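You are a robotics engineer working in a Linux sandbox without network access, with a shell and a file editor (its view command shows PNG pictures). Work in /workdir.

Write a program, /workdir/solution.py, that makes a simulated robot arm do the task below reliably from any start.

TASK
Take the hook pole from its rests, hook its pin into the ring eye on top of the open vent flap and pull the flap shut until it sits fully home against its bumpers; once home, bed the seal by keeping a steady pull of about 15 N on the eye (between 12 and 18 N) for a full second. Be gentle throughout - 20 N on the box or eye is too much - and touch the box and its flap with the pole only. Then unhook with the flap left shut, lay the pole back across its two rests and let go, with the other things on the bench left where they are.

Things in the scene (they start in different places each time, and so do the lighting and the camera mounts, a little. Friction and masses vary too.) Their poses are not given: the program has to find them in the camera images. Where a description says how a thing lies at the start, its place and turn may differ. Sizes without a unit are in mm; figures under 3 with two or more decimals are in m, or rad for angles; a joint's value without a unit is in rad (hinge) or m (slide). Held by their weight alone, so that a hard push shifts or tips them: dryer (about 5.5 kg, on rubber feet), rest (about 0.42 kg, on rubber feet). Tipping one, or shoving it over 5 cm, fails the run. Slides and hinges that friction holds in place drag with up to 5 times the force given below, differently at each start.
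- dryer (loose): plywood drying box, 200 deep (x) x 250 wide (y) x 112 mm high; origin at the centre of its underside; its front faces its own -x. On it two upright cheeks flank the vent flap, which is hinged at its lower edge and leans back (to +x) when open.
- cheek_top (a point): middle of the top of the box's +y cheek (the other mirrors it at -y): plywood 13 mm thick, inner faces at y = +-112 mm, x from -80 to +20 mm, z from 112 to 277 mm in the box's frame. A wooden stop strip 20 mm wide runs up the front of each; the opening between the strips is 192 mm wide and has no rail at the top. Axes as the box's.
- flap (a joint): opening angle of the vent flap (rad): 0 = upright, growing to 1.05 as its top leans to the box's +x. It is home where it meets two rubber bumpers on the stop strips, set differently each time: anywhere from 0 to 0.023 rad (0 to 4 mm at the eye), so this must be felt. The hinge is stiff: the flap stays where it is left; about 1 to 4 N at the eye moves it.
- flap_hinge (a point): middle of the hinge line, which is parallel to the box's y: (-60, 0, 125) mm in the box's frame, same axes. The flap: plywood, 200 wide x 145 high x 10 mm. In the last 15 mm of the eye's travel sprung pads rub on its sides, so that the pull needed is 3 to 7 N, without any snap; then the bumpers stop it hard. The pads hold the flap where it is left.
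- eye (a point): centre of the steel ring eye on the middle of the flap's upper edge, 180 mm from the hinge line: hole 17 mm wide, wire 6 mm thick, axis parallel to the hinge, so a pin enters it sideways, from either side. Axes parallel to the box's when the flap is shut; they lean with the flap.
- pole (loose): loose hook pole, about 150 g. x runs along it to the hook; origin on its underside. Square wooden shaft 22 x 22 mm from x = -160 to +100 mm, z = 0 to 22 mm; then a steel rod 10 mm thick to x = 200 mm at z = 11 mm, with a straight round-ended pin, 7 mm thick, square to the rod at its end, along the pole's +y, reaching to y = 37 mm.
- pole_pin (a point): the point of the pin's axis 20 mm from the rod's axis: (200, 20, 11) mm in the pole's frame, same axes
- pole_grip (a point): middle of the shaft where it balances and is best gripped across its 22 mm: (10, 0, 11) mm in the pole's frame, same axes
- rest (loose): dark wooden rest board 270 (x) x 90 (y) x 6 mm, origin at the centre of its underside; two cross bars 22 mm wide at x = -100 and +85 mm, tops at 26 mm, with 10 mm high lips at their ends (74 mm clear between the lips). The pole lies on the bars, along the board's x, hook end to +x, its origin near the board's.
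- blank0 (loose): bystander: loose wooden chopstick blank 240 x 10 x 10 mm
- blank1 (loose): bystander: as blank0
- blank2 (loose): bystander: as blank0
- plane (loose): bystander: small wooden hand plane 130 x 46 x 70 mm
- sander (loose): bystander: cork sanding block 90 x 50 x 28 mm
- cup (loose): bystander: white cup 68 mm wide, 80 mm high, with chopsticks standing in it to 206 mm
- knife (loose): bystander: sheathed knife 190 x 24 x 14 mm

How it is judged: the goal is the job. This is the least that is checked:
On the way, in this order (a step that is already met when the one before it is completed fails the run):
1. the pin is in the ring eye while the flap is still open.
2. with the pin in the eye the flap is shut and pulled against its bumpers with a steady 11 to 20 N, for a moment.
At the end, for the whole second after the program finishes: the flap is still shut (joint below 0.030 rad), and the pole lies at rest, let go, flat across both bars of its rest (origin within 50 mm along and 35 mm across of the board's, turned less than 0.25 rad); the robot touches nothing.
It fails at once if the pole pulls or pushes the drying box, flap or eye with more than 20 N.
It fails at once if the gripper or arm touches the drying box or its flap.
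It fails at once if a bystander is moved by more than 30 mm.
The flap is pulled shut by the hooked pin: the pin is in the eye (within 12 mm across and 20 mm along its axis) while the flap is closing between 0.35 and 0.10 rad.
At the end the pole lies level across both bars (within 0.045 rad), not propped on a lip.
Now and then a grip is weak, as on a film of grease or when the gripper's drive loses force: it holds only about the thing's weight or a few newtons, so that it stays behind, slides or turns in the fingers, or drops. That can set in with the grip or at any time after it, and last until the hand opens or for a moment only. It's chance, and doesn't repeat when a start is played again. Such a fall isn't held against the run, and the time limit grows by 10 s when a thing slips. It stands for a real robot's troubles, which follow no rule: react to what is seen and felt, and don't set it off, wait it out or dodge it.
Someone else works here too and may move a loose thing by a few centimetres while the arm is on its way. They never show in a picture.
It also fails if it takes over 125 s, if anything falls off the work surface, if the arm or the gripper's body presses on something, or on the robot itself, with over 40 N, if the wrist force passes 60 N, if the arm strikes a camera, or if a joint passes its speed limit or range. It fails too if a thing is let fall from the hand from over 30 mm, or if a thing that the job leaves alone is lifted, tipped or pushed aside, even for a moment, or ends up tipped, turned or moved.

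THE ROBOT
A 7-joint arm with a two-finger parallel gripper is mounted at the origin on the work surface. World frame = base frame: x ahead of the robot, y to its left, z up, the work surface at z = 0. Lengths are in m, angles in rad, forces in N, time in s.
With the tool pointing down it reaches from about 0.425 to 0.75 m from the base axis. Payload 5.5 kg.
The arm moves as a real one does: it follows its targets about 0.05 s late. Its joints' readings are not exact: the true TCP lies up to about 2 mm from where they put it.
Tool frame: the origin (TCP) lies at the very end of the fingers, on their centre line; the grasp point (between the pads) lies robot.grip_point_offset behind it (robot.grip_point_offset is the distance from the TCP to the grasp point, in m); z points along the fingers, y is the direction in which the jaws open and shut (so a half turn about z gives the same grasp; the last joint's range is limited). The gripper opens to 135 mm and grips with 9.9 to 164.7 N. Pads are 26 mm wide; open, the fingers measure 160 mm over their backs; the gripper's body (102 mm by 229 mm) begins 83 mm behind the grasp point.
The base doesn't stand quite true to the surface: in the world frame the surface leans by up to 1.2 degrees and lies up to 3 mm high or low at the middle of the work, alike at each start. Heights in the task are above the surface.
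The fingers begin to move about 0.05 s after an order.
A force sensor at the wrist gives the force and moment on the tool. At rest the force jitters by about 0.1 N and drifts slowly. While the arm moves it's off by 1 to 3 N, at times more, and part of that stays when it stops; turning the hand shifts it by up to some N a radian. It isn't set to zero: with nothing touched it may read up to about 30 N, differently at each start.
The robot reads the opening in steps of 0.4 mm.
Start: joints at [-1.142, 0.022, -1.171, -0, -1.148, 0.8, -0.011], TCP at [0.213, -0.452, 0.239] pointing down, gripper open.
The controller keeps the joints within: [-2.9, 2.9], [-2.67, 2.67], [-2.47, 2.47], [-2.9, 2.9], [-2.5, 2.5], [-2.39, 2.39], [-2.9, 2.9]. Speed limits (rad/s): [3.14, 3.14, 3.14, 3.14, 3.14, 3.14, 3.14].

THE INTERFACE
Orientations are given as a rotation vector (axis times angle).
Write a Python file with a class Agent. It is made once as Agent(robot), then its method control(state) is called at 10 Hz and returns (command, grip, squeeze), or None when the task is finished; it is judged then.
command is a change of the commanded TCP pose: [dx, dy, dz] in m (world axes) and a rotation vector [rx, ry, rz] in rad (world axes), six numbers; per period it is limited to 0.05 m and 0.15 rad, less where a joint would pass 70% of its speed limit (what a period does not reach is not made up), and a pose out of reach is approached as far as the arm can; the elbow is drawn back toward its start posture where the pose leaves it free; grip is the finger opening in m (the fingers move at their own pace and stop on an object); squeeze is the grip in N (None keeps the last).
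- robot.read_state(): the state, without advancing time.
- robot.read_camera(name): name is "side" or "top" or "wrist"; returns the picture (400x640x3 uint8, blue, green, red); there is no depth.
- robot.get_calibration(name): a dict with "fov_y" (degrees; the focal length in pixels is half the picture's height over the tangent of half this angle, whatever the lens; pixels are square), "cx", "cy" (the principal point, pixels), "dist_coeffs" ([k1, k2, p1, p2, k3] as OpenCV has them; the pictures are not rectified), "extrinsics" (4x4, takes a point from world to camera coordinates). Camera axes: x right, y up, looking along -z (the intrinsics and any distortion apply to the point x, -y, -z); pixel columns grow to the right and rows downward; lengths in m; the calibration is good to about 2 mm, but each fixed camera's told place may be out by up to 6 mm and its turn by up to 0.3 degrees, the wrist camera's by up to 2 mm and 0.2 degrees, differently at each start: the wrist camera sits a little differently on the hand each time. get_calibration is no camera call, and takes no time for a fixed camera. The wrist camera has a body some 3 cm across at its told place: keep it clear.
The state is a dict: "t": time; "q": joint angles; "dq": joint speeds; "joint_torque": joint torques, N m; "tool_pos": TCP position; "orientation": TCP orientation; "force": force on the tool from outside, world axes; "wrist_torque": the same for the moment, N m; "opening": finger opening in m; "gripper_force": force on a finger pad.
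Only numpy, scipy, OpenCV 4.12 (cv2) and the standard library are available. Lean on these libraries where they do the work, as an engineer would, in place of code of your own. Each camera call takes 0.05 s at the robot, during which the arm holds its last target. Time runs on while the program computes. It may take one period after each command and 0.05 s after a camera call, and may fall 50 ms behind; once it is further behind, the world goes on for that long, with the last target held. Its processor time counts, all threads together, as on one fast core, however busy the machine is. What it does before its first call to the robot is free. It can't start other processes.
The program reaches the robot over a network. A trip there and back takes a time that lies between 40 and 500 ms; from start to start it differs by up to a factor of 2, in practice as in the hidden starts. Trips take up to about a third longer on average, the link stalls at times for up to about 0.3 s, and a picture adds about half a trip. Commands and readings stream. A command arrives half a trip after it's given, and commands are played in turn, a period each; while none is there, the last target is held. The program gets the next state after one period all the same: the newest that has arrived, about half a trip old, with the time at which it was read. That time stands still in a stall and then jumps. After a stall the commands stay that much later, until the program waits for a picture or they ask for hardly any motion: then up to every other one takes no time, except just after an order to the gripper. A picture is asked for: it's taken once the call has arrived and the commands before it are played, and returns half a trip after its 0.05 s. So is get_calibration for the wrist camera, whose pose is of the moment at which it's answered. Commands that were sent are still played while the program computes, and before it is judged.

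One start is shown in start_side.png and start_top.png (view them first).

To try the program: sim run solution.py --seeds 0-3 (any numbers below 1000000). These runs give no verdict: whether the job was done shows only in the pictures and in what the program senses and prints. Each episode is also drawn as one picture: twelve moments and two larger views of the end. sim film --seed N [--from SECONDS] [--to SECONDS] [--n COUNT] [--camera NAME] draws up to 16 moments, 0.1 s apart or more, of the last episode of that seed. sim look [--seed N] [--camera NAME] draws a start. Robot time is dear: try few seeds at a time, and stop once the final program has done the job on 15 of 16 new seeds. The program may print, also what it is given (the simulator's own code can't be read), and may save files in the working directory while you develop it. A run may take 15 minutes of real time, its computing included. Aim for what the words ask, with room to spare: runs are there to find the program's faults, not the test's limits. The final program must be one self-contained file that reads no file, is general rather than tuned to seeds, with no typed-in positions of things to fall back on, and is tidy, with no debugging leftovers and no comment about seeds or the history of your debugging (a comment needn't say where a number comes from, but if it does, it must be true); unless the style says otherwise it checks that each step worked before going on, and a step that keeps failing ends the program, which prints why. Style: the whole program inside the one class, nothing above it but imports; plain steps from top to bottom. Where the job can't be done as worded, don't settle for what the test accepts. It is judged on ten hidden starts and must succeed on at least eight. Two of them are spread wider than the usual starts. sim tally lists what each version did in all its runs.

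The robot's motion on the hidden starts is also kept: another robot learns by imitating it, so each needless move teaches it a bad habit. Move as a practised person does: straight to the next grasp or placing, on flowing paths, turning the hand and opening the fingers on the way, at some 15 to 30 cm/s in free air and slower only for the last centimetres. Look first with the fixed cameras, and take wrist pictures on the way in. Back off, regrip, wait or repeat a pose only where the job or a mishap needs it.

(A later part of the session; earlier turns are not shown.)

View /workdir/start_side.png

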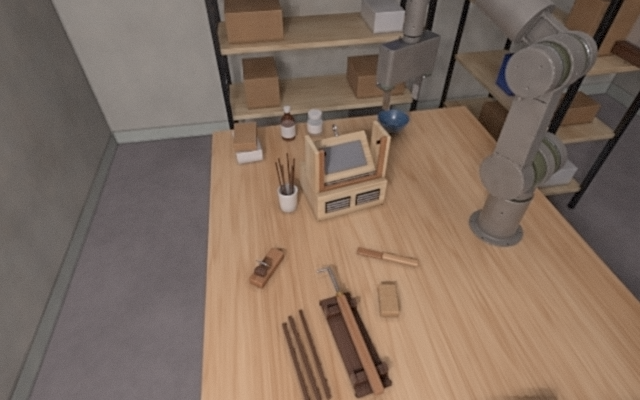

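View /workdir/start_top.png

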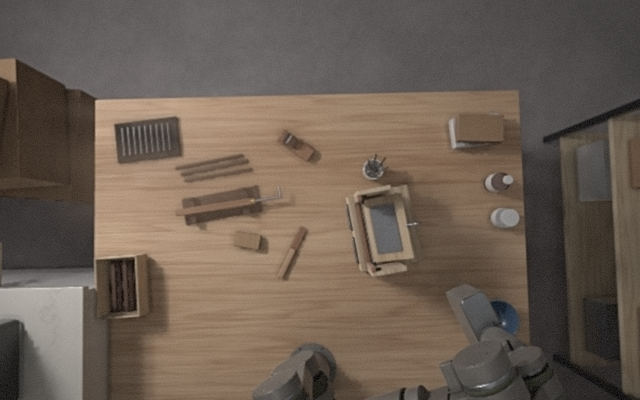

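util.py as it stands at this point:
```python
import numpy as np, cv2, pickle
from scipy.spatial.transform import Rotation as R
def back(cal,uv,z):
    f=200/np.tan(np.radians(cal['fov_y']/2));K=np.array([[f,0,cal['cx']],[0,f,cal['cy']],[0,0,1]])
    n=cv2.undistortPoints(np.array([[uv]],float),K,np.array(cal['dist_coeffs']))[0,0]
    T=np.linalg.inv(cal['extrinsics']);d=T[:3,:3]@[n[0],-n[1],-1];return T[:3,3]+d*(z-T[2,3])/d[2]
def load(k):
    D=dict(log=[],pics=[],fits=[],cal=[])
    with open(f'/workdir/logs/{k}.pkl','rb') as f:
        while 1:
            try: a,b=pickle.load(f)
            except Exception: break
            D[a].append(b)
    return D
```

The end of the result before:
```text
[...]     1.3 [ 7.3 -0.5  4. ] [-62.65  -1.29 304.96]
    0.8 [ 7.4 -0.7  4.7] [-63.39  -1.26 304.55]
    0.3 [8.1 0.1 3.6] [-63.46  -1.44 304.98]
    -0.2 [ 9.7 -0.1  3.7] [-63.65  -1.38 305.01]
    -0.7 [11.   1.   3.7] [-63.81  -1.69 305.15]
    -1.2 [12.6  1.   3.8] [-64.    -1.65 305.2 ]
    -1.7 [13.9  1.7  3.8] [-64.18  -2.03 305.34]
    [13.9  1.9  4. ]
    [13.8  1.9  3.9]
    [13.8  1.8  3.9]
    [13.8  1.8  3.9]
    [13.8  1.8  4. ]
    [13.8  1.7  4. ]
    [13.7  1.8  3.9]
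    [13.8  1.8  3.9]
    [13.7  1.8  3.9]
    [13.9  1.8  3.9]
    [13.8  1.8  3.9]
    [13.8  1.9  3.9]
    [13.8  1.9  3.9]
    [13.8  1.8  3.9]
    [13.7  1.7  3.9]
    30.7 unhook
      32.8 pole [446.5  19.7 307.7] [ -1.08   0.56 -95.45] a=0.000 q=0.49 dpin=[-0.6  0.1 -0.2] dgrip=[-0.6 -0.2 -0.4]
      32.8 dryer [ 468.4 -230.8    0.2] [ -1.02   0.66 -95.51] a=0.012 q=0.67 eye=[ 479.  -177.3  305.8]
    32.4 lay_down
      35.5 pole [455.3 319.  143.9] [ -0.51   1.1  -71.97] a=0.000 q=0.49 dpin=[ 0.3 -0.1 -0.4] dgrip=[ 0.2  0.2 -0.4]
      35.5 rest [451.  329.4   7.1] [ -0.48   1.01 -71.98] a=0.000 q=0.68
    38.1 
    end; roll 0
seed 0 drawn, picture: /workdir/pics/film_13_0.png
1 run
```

```bash
cd /workdir; cat > tr.py <<'E'
from util import *
import sys
np.set_printoptions(precision=1,suppress=True,linewidth=200)
D=load(sys.argv[1]);t0,t1=map(float,sys.argv[2:4])
B=[f for f in D['fits'] if f[1]=='dryer'];B=B[min(2,len(B)-1)][2]
for st,T,ph,op,z in D['log']:
  if t0<=st['t']<=t1:
    z=D['log'][0][0]['force'] if z is None else z
    print(f"{st['t']:.2f}",ph[:20],((st['force']-z)@B[:3,:3]),'cmd',(T[:3,3]-B[:3,3])@B[:3,:3]*1e3,'is',(st['tool_pos']-B[:3,3])@B[:3,:3]*1e3,round(st['opening']*1e3,1),round(st['gripper_force']),(st['wrist_torque']@B[:3,:3]).round(2).tolist())
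E
python3 tr.py 0 6.5 8.5;python3 tr.py 0 12.3 18.2; python3 tr.py 0 26 29.6;python3 tr.py 0 30.5 33.3; python3 tr.py 0 35 39
```

View /workdir/pics/film_13_0.png

```text
6.63 take_pole [ 1.7 -0.8  0.3] cmd [-526.8  -70.3   41.7] is [-535.7  -70.    81.8] 55.0 0 [-0.45, 1.29, 0.15]
6.72 take_pole [ 2.  -0.1  0.3] cmd [-526.7  -70.2   34.5] is [-531.   -69.6   67.5] 55.0 0 [-0.45, 1.29, 0.16]
6.83 take_pole [ 1.9 -0.2 -0.2] cmd [-526.6  -70.1   29.5] is [-528.1  -69.9   55.9] 55.0 0 [-0.45, 1.31, 0.15]
6.93 take_pole [ 1.6 -0.6  0.8] cmd [-526.6  -70.    27.5] is [-527.2  -70.2   48.7] 55.0 0 [-0.44, 1.29, 0.15]
7.03 take_pole [ 2.5 -0.3  0.8] cmd [-526.6  -70.    27.1] is [-526.7  -70.    43. ] 55.0 0 [-0.43, 1.23, 0.14]
7.13 take_pole [ 1.3 -0.9  0.8] cmd [-526.6  -70.    27.1] is [-526.7  -69.8   35.6] 55.0 0 [-0.43, 1.3, 0.16]
7.23 take_pole [ 1.1 -0.4 -0.1] cmd [-526.6  -70.    27.1] is [-526.4  -69.8   30.7] 55.0 0 [-0.44, 1.31, 0.16]
7.31 take_pole [ 1.9 -0.2 -0.2] cmd [-526.6  -70.    27.1] is [-526.3  -69.8   29. ] 55.0 0 [-0.44, 1.29, 0.15]
7.43 take_pole [ 1.9 -0.3  0.3] cmd [-526.6  -70.    27.1] is [-526.4  -69.6   27.9] 51.6 0 [-0.42, 1.28, 0.15]
7.53 take_pole [ 1.8 -0.1  0.3] cmd [-526.6  -70.    27.1] is [-526.6  -69.5   27.4] 36.2 0 [-0.41, 1.28, 0.15]
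7.61 hook_eye [ 1.5 -0.4  4.4] cmd [-526.6  -70.    27.6] is [-526.7  -69.5   27. ] 21.5 140 [-0.41, 0.81, 0.06]
7.72 hook_eye [-0.3  0.4  6.7] cmd [-526.6  -70.1   30.1] is [-526.5  -69.5   27. ] 21.5 140 [-0.04, 0.82, 0.3]
7.83 hook_eye [-2.1 -0.9 13.1] cmd [-526.7  -70.2   35.7] is [-526.2  -69.7   27. ] 21.5 140 [0.03, 0.34, 0.23]
7.91 hook_eye [-2.6  0.2 14.6] cmd [-526.6  -70.3   45.3] is [-526.   -69.7   27. ] 21.5 140 [0.33, 0.26, 0.4]
8.03 hook_eye [-0.   0.5  5.6] cmd [-525.7  -70.5   59.3] is [-525.3  -70.1   27. ] 21.5 140 [-0.04, 1.06, 0.33]
8.13 hook_eye [ 2.  -0.5 -1.5] cmd [-523.   -70.6   77.2] is [-524.8  -70.5   28.3] 21.5 140 [-0.52, 1.47, 0.13]
8.22 hook_eye [ 0.8 -0.2 -2.7] cmd [-518.1  -70.6   98.3] is [-526.2  -70.    32.2] 21.5 140 [-0.47, 1.7, 0.22]
8.32 hook_eye [ 3.  -0.4 -1.2] cmd [-511.   -70.5  122.1] is [-526.2  -71.2   44.3] 21.5 140 [-0.5, 1.49, 0.15]
8.42 hook_eye [ 1.2 -1.6 -1.6] cmd [-502.4  -70.3  147.6] is [-526.   -72.8   60. ] 21.5 140 [-0.57, 1.59, 0.12]
12.38 hook_eye [ 0.1 -0.6  0. ] cmd [-99.9 -49.  310.1] is [-100.6  -48.6  312. ] 21.5 140 [0.01, 0.66, 0.08]
12.83 hook_eye [0.  0.1 0.2] cmd [-99.7 -47.5 310.2] is [-99.6 -49.2 310.7] 21.5 140 [0.02, 0.67, 0.09]
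12.93 hook_eye [0.  0.1 0.1] cmd [-99.3 -45.  310.4] is [-99.6 -49.2 310.6] 21.5 140 [0.02, 0.68, 0.09]
13.03 hook_eye [0.  0.1 0.2] cmd [-99.1 -42.  310.5] is [-99.6 -49.2 310.6] 21.5 140 [0.01, 0.67, 0.09]
13.11 hook_eye [-0.2  0.1 -0. ] cmd [-99.1 -39.  310.5] is [-99.4 -49.3 310.6] 21.5 140 [0.01, 0.68, 0.09]
13.21 hook_eye [0.3 0.2 0.2] cmd [-99.1 -36.  310.5] is [-99.2 -49.1 310.5] 21.5 140 [0.04, 0.66, 0.09]
13.32 hook_eye [ 0.6 -0.5  0.2] cmd [-99.1 -33.  310.5] is [-98.9 -44.5 310.5] 21.5 140 [-0.04, 0.66, 0.07]
13.42 hook_eye [-0.2 -0.3  0.3] cmd [-99.1 -30.  310.5] is [-98.7 -40.5 310.8] 21.5 140 [0.01, 0.66, 0.09]
13.52 hook_eye [-0.4 -0.8  0.3] cmd [-99.1 -27.  310.5] is [-98.7 -37.9 310.9] 21.5 140 [-0.01, 0.66, 0.09]
13.62 hook_eye [ 0.5 -0.3 -0.3] cmd [-99.1 -24.  310.5] is [-98.7 -34.5 311. ] 21.5 140 [0.02, 0.65, 0.08]
13.72 hook_eye [ 0.3 -0.3 -0.2] cmd [-99.1 -21.3 310.5] is [-98.7 -31.5 311. ] 21.5 140 [0.02, 0.66, 0.09]
13.83 hook_eye [ 0.5 -0.5  0.1] cmd [-99.1 -19.6 310.5] is [-98.7 -28.3 311. ] 21.5 140 [0.01, 0.66, 0.08]
13.93 hook_eye [ 0.3 -0.7  0.1] cmd [-99.1 -19.  310.5] is [-98.7 -25.3 311. ] 21.5 140 [0.01, 0.65, 0.08]
14.01 hook_eye [ 0.  -0.4  0.4] cmd [-99.1 -18.9 310.5] is [-98.8 -23.1 311. ] 21.5 140 [0.02, 0.66, 0.09]
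14.13 pull_shut [ 0.  -0.2  0. ] cmd [-99.9 -18.9 311.1] is [-98.8 -20.2 311. ] 21.5 140 [0.02, 0.66, 0.08]
14.20 pull_shut [ 0.1 -0.   0.2] cmd [-103.3  -18.9  313. ] is [-98.8 -19.3 311. ] 21.5 140 [0.03, 0.65, 0.08]
14.31 pull_shut [ 0.2 -0.3  0.2] cmd [-109.5  -18.9  315.4] is [-98.8 -18.8 311. ] 21.5 140 [0.01, 0.66, 0.08]
14.42 pull_shut [ 0.1 -0.3  0.1] cmd [-117.1  -18.9  317.3] is [-98.8 -18.8 311.2] 21.5 140 [0.01, 0.66, 0.09]
14.53 pull_shut [ 1.1 -0.3  0.4] cmd [-125.   -18.9  318.5] is [-100.9  -18.9  311.9] 21.5 140 [-0.0, 0.54, 0.08]
14.62 pull_shut [ 8.6 -0.2 -1. ] cmd [-133.   -18.9  319.4] is [-106.1  -18.5  313.7] 21.5 140 [-0.01, -1.62, -0.07]
14.73 pull_shut [ 7.5 -0.8 -1. ] cmd [-140.9  -18.9  319.9] is [-112.8  -18.3  316.3] 21.5 140 [-0.15, -1.13, -0.14]
14.82 pull_shut [ 7.2 -1.5 -0.5] cmd [-148.9  -18.9  320.1] is [-119.3  -18.   317.8] 21.5 140 [-0.33, -1.12, -0.28]
14.91 pull_shut [ 7.7 -1.7 -0.9] cmd [-156.9  -18.9  319.9] is [-126.6  -17.5  319.2] 21.5 140 [-0.39, -1.08, -0.34]
15.03 pull_shut [ 7.4 -1.5 -0.1] cmd [-164.9  -18.9  319.4] is [-136.7  -16.9  320.6] 21.5 140 [-0.37, -1.02, -0.33]
15.12 pull_shut [ 6.8 -2.   0.3] cmd [-172.8  -18.9  318.6] is [-144.1  -16.7  321.1] 21.5 140 [-0.37, -0.97, -0.34]
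15.21 pull_shut [ 7.2 -1.6  0.7] cmd [-180.7  -18.9  317.4] is [-150.9  -16.6  321.3] 21.5 140 [-0.35, -0.9, -0.35]
15.31 pull_shut [ 7.  -1.4  0.3] cmd [-188.6  -18.9  315.9] is [-159.   -16.6  321.1] 21.5 140 [-0.27, -0.85, -0.29]
15.43 pull_shut [6.6 0.1 1.2] cmd [-196.4  -18.9  314.1] is [-168.3  -16.7  320.2] 21.5 140 [-0.08, -0.85, -0.1]
15.53 pull_shut [7.  0.3 1.2] cmd [-204.1  -18.9  312. ] is [-176.2  -16.9  319.1] 21.5 140 [0.16, -0.89, 0.14]
15.63 pull_shut [6.7 1.7 2.2] cmd [-211.7  -18.9  309.6] is [-184.6  -17.4  317.3] 21.5 140 [0.36, -0.99, 0.35]
15.69 pull_shut [6.5 1.7 2.4] cmd [-219.2  -18.9  306.9] is [-189.   -17.8  316.2] 21.5 140 [0.39, -1.02, 0.39]
15.82 pull_shut [6.5 1.1 3.2] cmd [-226.4  -18.9  304.1] is [-198.9  -19.1  313.1] 21.5 140 [0.37, -1.1, 0.37]
15.92 pull_shut [5.9 1.2 3. ] cmd [-232.2  -18.9  301.6] is [-205.7  -19.5  310.9] 21.5 140 [0.3, -1.04, 0.27]
16.02 pull_shut [6.4 0.6 3.6] cmd [-235.2  -18.9  300.3] is [-213.3  -19.5  308.5] 21.5 140 [0.3, -0.96, 0.3]
16.13 pull_shut [5.9 1.  3.4] cmd [-236.   -18.9  299.9] is [-221.9  -19.5  305.2] 21.5 140 [0.31, -0.87, 0.34]
16.23 pull_shut [5.6 1.  3.7] cmd [-236.   -18.9  299.9] is [-228.5  -19.5  302.4] 21.5 140 [0.33, -0.79, 0.36]
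16.33 bed_seal [5.3 0.4 3.6] cmd [-235.5  -19.   299.8] is [-233.   -19.6  300.4] 21.5 140 [0.24, -0.63, 0.26]
16.83 bed_seal [6.4 0.5 3. ] cmd [-235.5  -19.   299.8] is [-235.2  -19.7  299.8] 21.5 140 [0.17, -0.73, 0.17]
16.92 bed_seal [6.5 0.5 3.1] cmd [-235.5  -19.   299.8] is [-235.2  -19.7  299.8] 21.5 140 [0.19, -0.73, 0.18]
17.02 bed_seal [6.4 0.6 3. ] cmd [-235.5  -19.   299.8] is [-235.2  -19.7  299.8] 21.5 140 [0.19, -0.73, 0.18]
17.11 bed_seal [6.4 0.5 3.1] cmd [-235.5  -19.   299.8] is [-235.2  -19.7  299.8] 21.5 140 [0.18, -0.73, 0.17]
17.23 bed_seal [6.6 0.5 3. ] cmd [-235.9  -19.   299.6] is [-235.2  -19.7  299.8] 21.5 140 [0.19, -0.73, 0.17]
17.32 bed_seal [6.5 0.5 2.9] cmd [-235.9  -19.   299.6] is [-235.2  -19.7  299.8] 21.5 140 [0.18, -0.73, 0.17]
17.43 bed_seal [6.5 0.5 3. ] cmd [-235.9  -19.   299.6] is [-235.1  -19.7  299.8] 21.5 140 [0.19, -0.73, 0.18]
17.52 bed_seal [7.3 0.3 2.8] cmd [-235.9  -19.   299.6] is [-235.2  -19.7  299.8] 21.5 140 [0.16, -0.92, 0.14]
17.61 bed_seal [ 7.2 -0.   3. ] cmd [-235.9  -19.   299.6] is [-235.5  -19.7  299.8] 21.5 140 [0.11, -0.98, 0.06]
17.73 bed_seal [ 7.1 -0.1  2.9] cmd [-236.4  -19.   299.3] is [-235.5  -19.7  299.8] 21.5 140 [0.1, -0.94, 0.05]
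17.82 bed_seal [7.2 0.1 3. ] cmd [-236.4  -19.   299.3] is [-235.5  -19.7  299.8] 21.5 140 [0.1, -0.94, 0.05]
17.93 bed_seal [7.1 0.  3. ] cmd [-236.4  -19.   299.3] is [-235.5  -19.7  299.8] 21.5 140 [0.1, -0.94, 0.06]
18.03 bed_seal [8.6 0.1 3. ] cmd [-236.4  -19.   299.3] is [-235.7  -19.8  299.8] 21.5 140 [0.09, -1.23, 0.01]
18.10 bed_seal [ 7.3 -0.2  2.6] cmd [-236.4  -19.   299.3] is [-235.8  -19.7  299.9] 21.5 140 [0.04, -0.81, -0.06]
26.02 bed_seal [ 6.4 -0.2  4.6] cmd [-244.2  -19.   295.3] is [-243.2  -19.8  296.2] 21.5 140 [0.05, -1.07, -0.06]
26.11 bed_seal [ 6.6 -0.1  4.7] cmd [-244.2  -19.   295.3] is [-243.2  -19.8  296.2] 21.5 140 [0.05, -1.07, -0.06]
26.23 bed_seal [ 7.3 -0.5  4. ] cmd [-244.7  -19.   295. ] is [-243.3  -19.6  296.1] 21.5 140 [-0.01, -1.06, -0.17]
26.32 bed_seal [ 7.5 -0.7  3.9] cmd [-244.7  -19.   295. ] is [-243.3  -19.6  296.1] 21.5 140 [-0.04, -1.09, -0.18]
26.42 bed_seal [ 7.4 -0.6  3.9] cmd [-244.7  -19.   295. ] is [-243.3  -19.6  296.1] 21.5 140 [-0.03, -1.09, -0.18]
26.52 bed_seal [ 8.1 -0.5  4. ] cmd [-244.7  -19.   295. ] is [-243.3  -19.6  296.1] 21.5 140 [-0.01, -1.21, -0.17]
26.62 bed_seal [ 7.3 -0.7  4.4] cmd [-244.7  -19.   295. ] is [-244.   -19.6  295.6] 21.5 140 [-0.01, -1.26, -0.18]
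26.73 bed_seal [ 7.4 -0.7  4.7] cmd [-245.2  -19.   294.8] is [-244.   -19.6  295.5] 21.5 140 [-0.03, -1.33, -0.19]
26.82 bed_seal [ 7.5 -0.7  4.6] cmd [-245.2  -19.   294.8] is [-244.   -19.6  295.5] 21.5 140 [-0.02, -1.33, -0.19]
26.92 bed_seal [ 7.5 -0.8  4.6] cmd [-245.2  -19.   294.8] is [-244.   -19.6  295.5] 21.5 140 [-0.02, -1.33, -0.19]
26.92 bed_seal [ 7.5 -0.8  4.6] cmd [-245.2  -19.   294.8] is [-244.   -19.6  295.5] 21.5 140 [-0.02, -1.33, -0.19]
27.12 bed_seal [8.1 0.4 3.4] cmd [-245.2  -19.   294.8] is [-244.1  -19.7  295.5] 21.5 140 [0.13, -1.21, 0.05]
27.23 bed_seal [8.1 0.1 3.6] cmd [-245.7  -19.   294.5] is [-244.1  -19.7  295.5] 21.5 140 [0.11, -1.2, 0.03]
27.29 bed_seal [8.1 0.1 3.7] cmd [-245.7  -19.   294.5] is [-244.1  -19.7  295.5] 21.5 140 [0.11, -1.2, 0.03]
27.42 bed_seal [8.1 0.1 3.8] cmd [-245.7  -19.   294.5] is [-244.1  -19.7  295.5] 21.5 140 [0.11, -1.2, 0.02]
27.52 bed_seal [10.2  0.5  4.1] cmd [-245.7  -19.   294.5] is [-244.3  -19.7  295.4] 21.5 140 [0.15, -1.7, 0.03]
27.60 bed_seal [9.7 0.1 3.7] cmd [-245.7  -19.   294.5] is [-244.3  -19.6  295.3] 21.5 140 [0.1, -1.5, -0.02]
27.73 bed_seal [ 9.6 -0.1  3.7] cmd [-246.2  -19.   294.2] is [-244.3  -19.6  295.2] 21.5 140 [0.09, -1.51, -0.04]
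27.83 bed_seal [ 9.6 -0.2  3.6] cmd [-246.2  -19.   294.2] is [-244.3  -19.6  295.2] 21.5 140 [0.09, -1.51, -0.03]
27.92 bed_seal [ 9.7 -0.1  3.7] cmd [-246.2  -19.   294.2] is [-244.3  -19.6  295.2] 21.5 140 [0.09, -1.51, -0.04]
28.03 bed_seal [11.7  0.7  3.8] cmd [-246.2  -19.   294.2] is [-244.4  -19.7  295.2] 21.5 140 [0.27, -1.92, 0.26]
28.10 bed_seal [10.9  1.1  3.7] cmd [-246.2  -19.   294.2] is [-244.4  -19.9  295. ] 21.5 140 [0.3, -1.72, 0.28]
28.23 bed_seal [11.   1.   3.7] cmd [-246.6  -19.   294. ] is [-244.4  -19.8  295. ] 21.5 140 [0.3, -1.75, 0.27]
28.30 bed_seal [10.9  1.   3.7] cmd [-246.6  -19.   294. ] is [-244.4  -19.8  295. ] 21.5 140 [0.3, -1.75, 0.28]
28.42 bed_seal [10.9  0.9  3.8] cmd [-246.6  -19.   294. ] is [-244.4  -19.8  295. ] 21.5 140 [0.3, -1.74, 0.27]
28.42 bed_seal [10.9  0.9  3.8] cmd [-246.6  -19.   294. ] is [-244.4  -19.8  295. ] 21.5 140 [0.3, -1.74, 0.27]
28.42 bed_seal [10.9  0.9  3.8] cmd [-246.6  -19.   294. ] is [-244.4  -19.8  295. ] 21.5 140 [0.3, -1.74, 0.27]
28.72 bed_seal [12.5  0.9  3.8] cmd [-247.1  -19.   293.7] is [-244.6  -19.7  294.8] 21.5 140 [0.26, -2.1, 0.18]
28.83 bed_seal [12.5  1.   3.7] cmd [-247.1  -19.   293.7] is [-244.6  -19.7  294.8] 21.5 140 [0.26, -2.09, 0.18]
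28.93 bed_seal [12.6  0.9  3.8] cmd [-247.1  -19.   293.7] is [-244.6  -19.7  294.8] 21.5 140 [0.26, -2.08, 0.18]
29.03 bed_seal [14.1  0.9  3.7] cmd [-247.1  -19.   293.7] is [-244.6  -19.7  294.8] 21.5 140 [0.26, -2.37, 0.18]
29.09 bed_seal [13.8  2.2  3.8] cmd [-247.1  -19.   293.7] is [-244.8  -20.   294.6] 21.5 140 [0.5, -2.38, 0.53]
29.23 bed_seal [13.9  1.7  3.8] cmd [-247.1  -19.   293.7] is [-244.7  -20.   294.5] 21.5 140 [0.44, -2.34, 0.46]
29.32 bed_seal [13.9  1.9  4.1] cmd [-247.1  -19.   293.7] is [-244.7  -20.   294.5] 21.5 140 [0.45, -2.33, 0.45]
29.40 bed_seal [13.8  1.8  3.9] cmd [-247.1  -19.   293.7] is [-244.7  -20.   294.5] 21.5 140 [0.44, -2.33, 0.45]
29.52 bed_seal [13.8  1.8  3.9] cmd [-247.1  -19.   293.7] is [-244.7  -20.   294.6] 21.5 140 [0.44, -2.32, 0.45]
30.52 bed_seal [13.8  1.9  3.9] cmd [-247.1  -19.   293.7] is [-244.7  -20.   294.5] 21.5 140 [0.45, -2.33, 0.45]
30.62 bed_seal [13.8  1.8  3.9] cmd [-247.1  -19.   293.7] is [-244.7  -20.   294.5] 21.5 140 [0.44, -2.33, 0.46]
30.72 unhook [13.7  1.7  4. ] cmd [-246.8  -19.   293.7] is [-244.7  -20.   294.6] 21.5 140 [0.44, -2.32, 0.46]
30.82 unhook [13.8  1.8  4. ] cmd [-245.8  -19.   293.7] is [-244.7  -20.   294.5] 21.5 140 [0.45, -2.33, 0.45]
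30.93 unhook [13.8  1.9  4. ] cmd [-244.3  -19.   293.7] is [-244.7  -20.   294.6] 21.5 140 [0.44, -2.33, 0.45]
31.02 unhook [13.8  1.9  3.9] cmd [-242.9  -19.   293.7] is [-244.7  -20.   294.5] 21.5 140 [0.44, -2.33, 0.46]
31.11 unhook [13.8  1.9  4. ] cmd [-242.3  -19.   293.8] is [-244.7  -20.   294.5] 21.5 140 [0.45, -2.33, 0.45]
31.23 unhook [13.6  2.   4. ] cmd [-242.1  -19.   293.8] is [-244.7  -20.   294.5] 21.5 140 [0.44, -2.33, 0.46]
31.32 unhook [13.7  1.8  4. ] cmd [-242.1  -19.7  293.8] is [-244.7  -20.   294.6] 21.5 140 [0.45, -2.33, 0.46]
31.43 unhook [11.7  1.   3.7] cmd [-242.1  -22.2  293.8] is [-244.6  -20.   294.7] 21.5 140 [0.26, -1.76, 0.21]
31.52 unhook [10.8  0.8  3.5] cmd [-242.1  -26.5  293.8] is [-244.5  -19.9  294.7] 21.5 140 [0.21, -1.59, 0.16]
31.62 unhook [8.7 1.  4.4] cmd [-242.1  -31.5  293.8] is [-244.4  -20.1  294.4] 21.5 140 [0.32, -1.36, 0.36]
31.69 unhook [5.  1.2 3.6] cmd [-242.1  -36.5  293.8] is [-244.   -20.7  294. ] 21.5 140 [0.31, -0.59, 0.37]
31.82 unhook [1.5 1.5 2.2] cmd [-242.1  -41.5  293.8] is [-242.9  -22.5  294.1] 21.5 140 [0.2, 0.79, 0.26]
31.82 unhook [1.5 1.5 2.2] cmd [-242.1  -46.   293.8] is [-242.9  -22.5  294.1] 21.5 140 [0.2, 0.79, 0.26]
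32.03 unhook [-0.3 -0.1  0.9] cmd [-242.1  -48.8  293.8] is [-241.3  -33.1  294.8] 21.5 140 [0.0, 1.59, 0.12]
32.12 unhook [0.3 0.3 1. ] cmd [-242.1  -49.9  293.8] is [-240.9  -36.2  295.2] 21.5 140 [0.04, 1.52, 0.14]
32.23 unhook [ 0.1 -0.1  0.6] cmd [-242.1  -50.   293.8] is [-240.7  -39.9  295.2] 21.5 140 [0.01, 1.56, 0.13]
32.31 unhook [ 0.1  0.2 -0.1] cmd [-242.1  -50.   293.8] is [-241.1  -44.4  295. ] 21.5 140 [-0.02, 1.6, 0.11]
32.43 lay_down [ 0.1 -0.5  0.3] cmd [-243.1  -50.1  294. ] is [-241.6  -48.5  294.7] 21.5 140 [-0.04, 1.6, 0.09]
32.93 lay_down [ 0.4 -0.2  0.6] cmd [-247.6  -50.3  294.8] is [-241.8  -49.9  294.4] 21.5 140 [0.0, 1.57, 0.12]
33.02 lay_down [ 0.2 -0.3  0.5] cmd [-257.9  -50.9  296.8] is [-241.8  -49.9  294.3] 21.5 140 [-0.0, 1.58, 0.12]
33.11 lay_down [ 0.2 -0.2  0.6] cmd [-275.   -51.9  300.1] is [-242.2  -50.   294.3] 21.5 140 [-0.01, 1.57, 0.11]
33.22 lay_down [0.1 0.5 0.6] cmd [-298.   -53.3  304.5] is [-244.9  -50.3  294.3] 21.5 140 [-0.01, 1.56, 0.12]
35.02 lay_down [-0.3  0.1 -1.5] cmd [-539.1  -63.9  125.1] is [-531.1  -63.9  140.9] 21.5 140 [-0.6, 1.54, 0.16]
35.11 lay_down [-0.3  0.9 -1. ] cmd [-539.   -63.8  122.6] is [-535.3  -63.9  132.4] 21.5 140 [-0.6, 1.56, 0.19]
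35.69 lay_down [0.6 0.2 0.6] cmd [-538.9  -63.7  113.6] is [-539.   -63.4  125.5] 21.5 140 [-0.57, 1.39, 0.15]
35.78 lay_down [0.7 0.1 0.6] cmd [-538.7  -63.5   98.1] is [-539.   -63.5  125.5] 21.5 140 [-0.57, 1.38, 0.15]
35.88 lay_down [ 1.7 -0.8  0.8] cmd [-538.4  -63.3   80.1] is [-539.   -63.4  125.3] 21.5 140 [-0.65, 1.25, 0.06]
35.99 lay_down [0.5 0.6 2.1] cmd [-538.1  -63.1   63.2] is [-539.3  -63.2  120.6] 21.5 140 [-0.51, 1.32, 0.17]
36.05 lay_down [-0.3  0.4  3. ] cmd [-537.9  -62.9   50.1] is [-538.8  -63.8  114.6] 21.5 140 [-0.51, 1.31, 0.16]
36.17 lay_down [0.1 0.2 1.1] cmd [-537.8  -62.8   42. ] is [-538.3  -64.2   96.2] 21.5 140 [-0.54, 1.36, 0.16]
36.28 lay_down [ 0.5 -0.  -0.2] cmd [-537.7  -62.7   37.2] is [-538.6  -64.2   74.8] 21.5 140 [-0.59, 1.43, 0.16]
36.38 lay_down [ 0.7 -0.1 -0.4] cmd [-537.7  -62.6   33.2] is [-538.6  -64.2   60. ] 21.5 140 [-0.6, 1.44, 0.15]
36.48 lay_down [-0.   0.7 -0.7] cmd [-537.6  -62.6   29.5] is [-538.7  -64.2   47.9] 21.5 140 [-0.6, 1.48, 0.17]
36.59 lay_down [-0.1  0.1  0.3] cmd [-537.5  -62.5   26.9] is [-538.6  -63.8   40.1] 21.5 140 [-0.59, 1.42, 0.15]
36.67 lay_down [0.3 0.3 0.3] cmd [-537.5  -62.5   25.8] is [-538.2  -63.3   36.7] 21.5 140 [-0.58, 1.41, 0.15]
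36.78 lay_down [0.1 0.1 0.6] cmd [-537.5  -62.5   25.5] is [-537.8  -62.8   32.7] 21.5 140 [-0.57, 1.4, 0.15]
36.89 lay_down [0.1 0.5 0.5] cmd [-537.5  -62.5   25.5] is [-537.5  -62.5   29. ] 21.5 140 [-0.56, 1.41, 0.16]
36.99 lay_down [-1.8 -0.   9.1] cmd [-537.5  -62.5   25.5] is [-537.2  -62.5   27.4] 21.5 140 [0.03, 0.07, 0.23]
37.08 lay_down [-2.  -0.9 12.3] cmd [-537.5  -62.5   25.5] is [-537.2  -62.4   27.1] 21.5 140 [0.12, -0.49, 0.11]
37.18 lay_down [0.6 0.3 2.2] cmd [-537.5  -62.5   25.5] is [-537.4  -62.3   26.9] 23.0 0 [-0.49, 1.17, 0.14]
37.25 lay_down [0.4 0.5 2. ] cmd [-537.6  -62.6   28.3] is [-538.   -61.9   26.3] 32.4 0 [-0.48, 1.23, 0.16]
37.39 lay_down [0.8 0.3 2. ] cmd [-537.7  -62.7   38.3] is [-538.1  -61.8   25.9] 52.8 0 [-0.48, 1.19, 0.15]
37.47 lay_down [0.5 0.4 2. ] cmd [-538.   -63.    55.5] is [-538.1  -61.8   25.7] 54.7 0 [-0.49, 1.19, 0.15]
37.59 lay_down [0.2 0.7 1.9] cmd [-538.4  -63.3   75.5] is [-538.1  -61.8   25.7] 55.0 0 [-0.47, 1.25, 0.18]
37.67 lay_down [ 1.4 -0.2  0.7] cmd [-538.7  -63.6   94.1] is [-536.6  -62.6   26.1] 55.0 0 [-0.55, 1.23, 0.11]
37.78 lay_down [ 0.4  0.3 -0.3] cmd [-538.9  -63.9  107.7] is [-536.3  -63.6   35.3] 55.0 0 [-0.52, 1.32, 0.15]
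37.88 lay_down [ 0.6 -0.4  2.4] cmd [-539.   -64.   114.1] is [-537.2  -65.1   55.4] 55.0 0 [-0.48, 1.23, 0.15]
37.98 lay_down [0.3 0.8 2.3] cmd [-539.1  -64.   115.5] is [-538.   -64.6   77.9] 55.0 0 [-0.46, 1.21, 0.15]
38.08  [0.2 0.3 3.6] cmd [-539.1  -64.   115.5] is [-537.6  -63.    96.3] 55.0 0 [-0.44, 1.14, 0.16]
```

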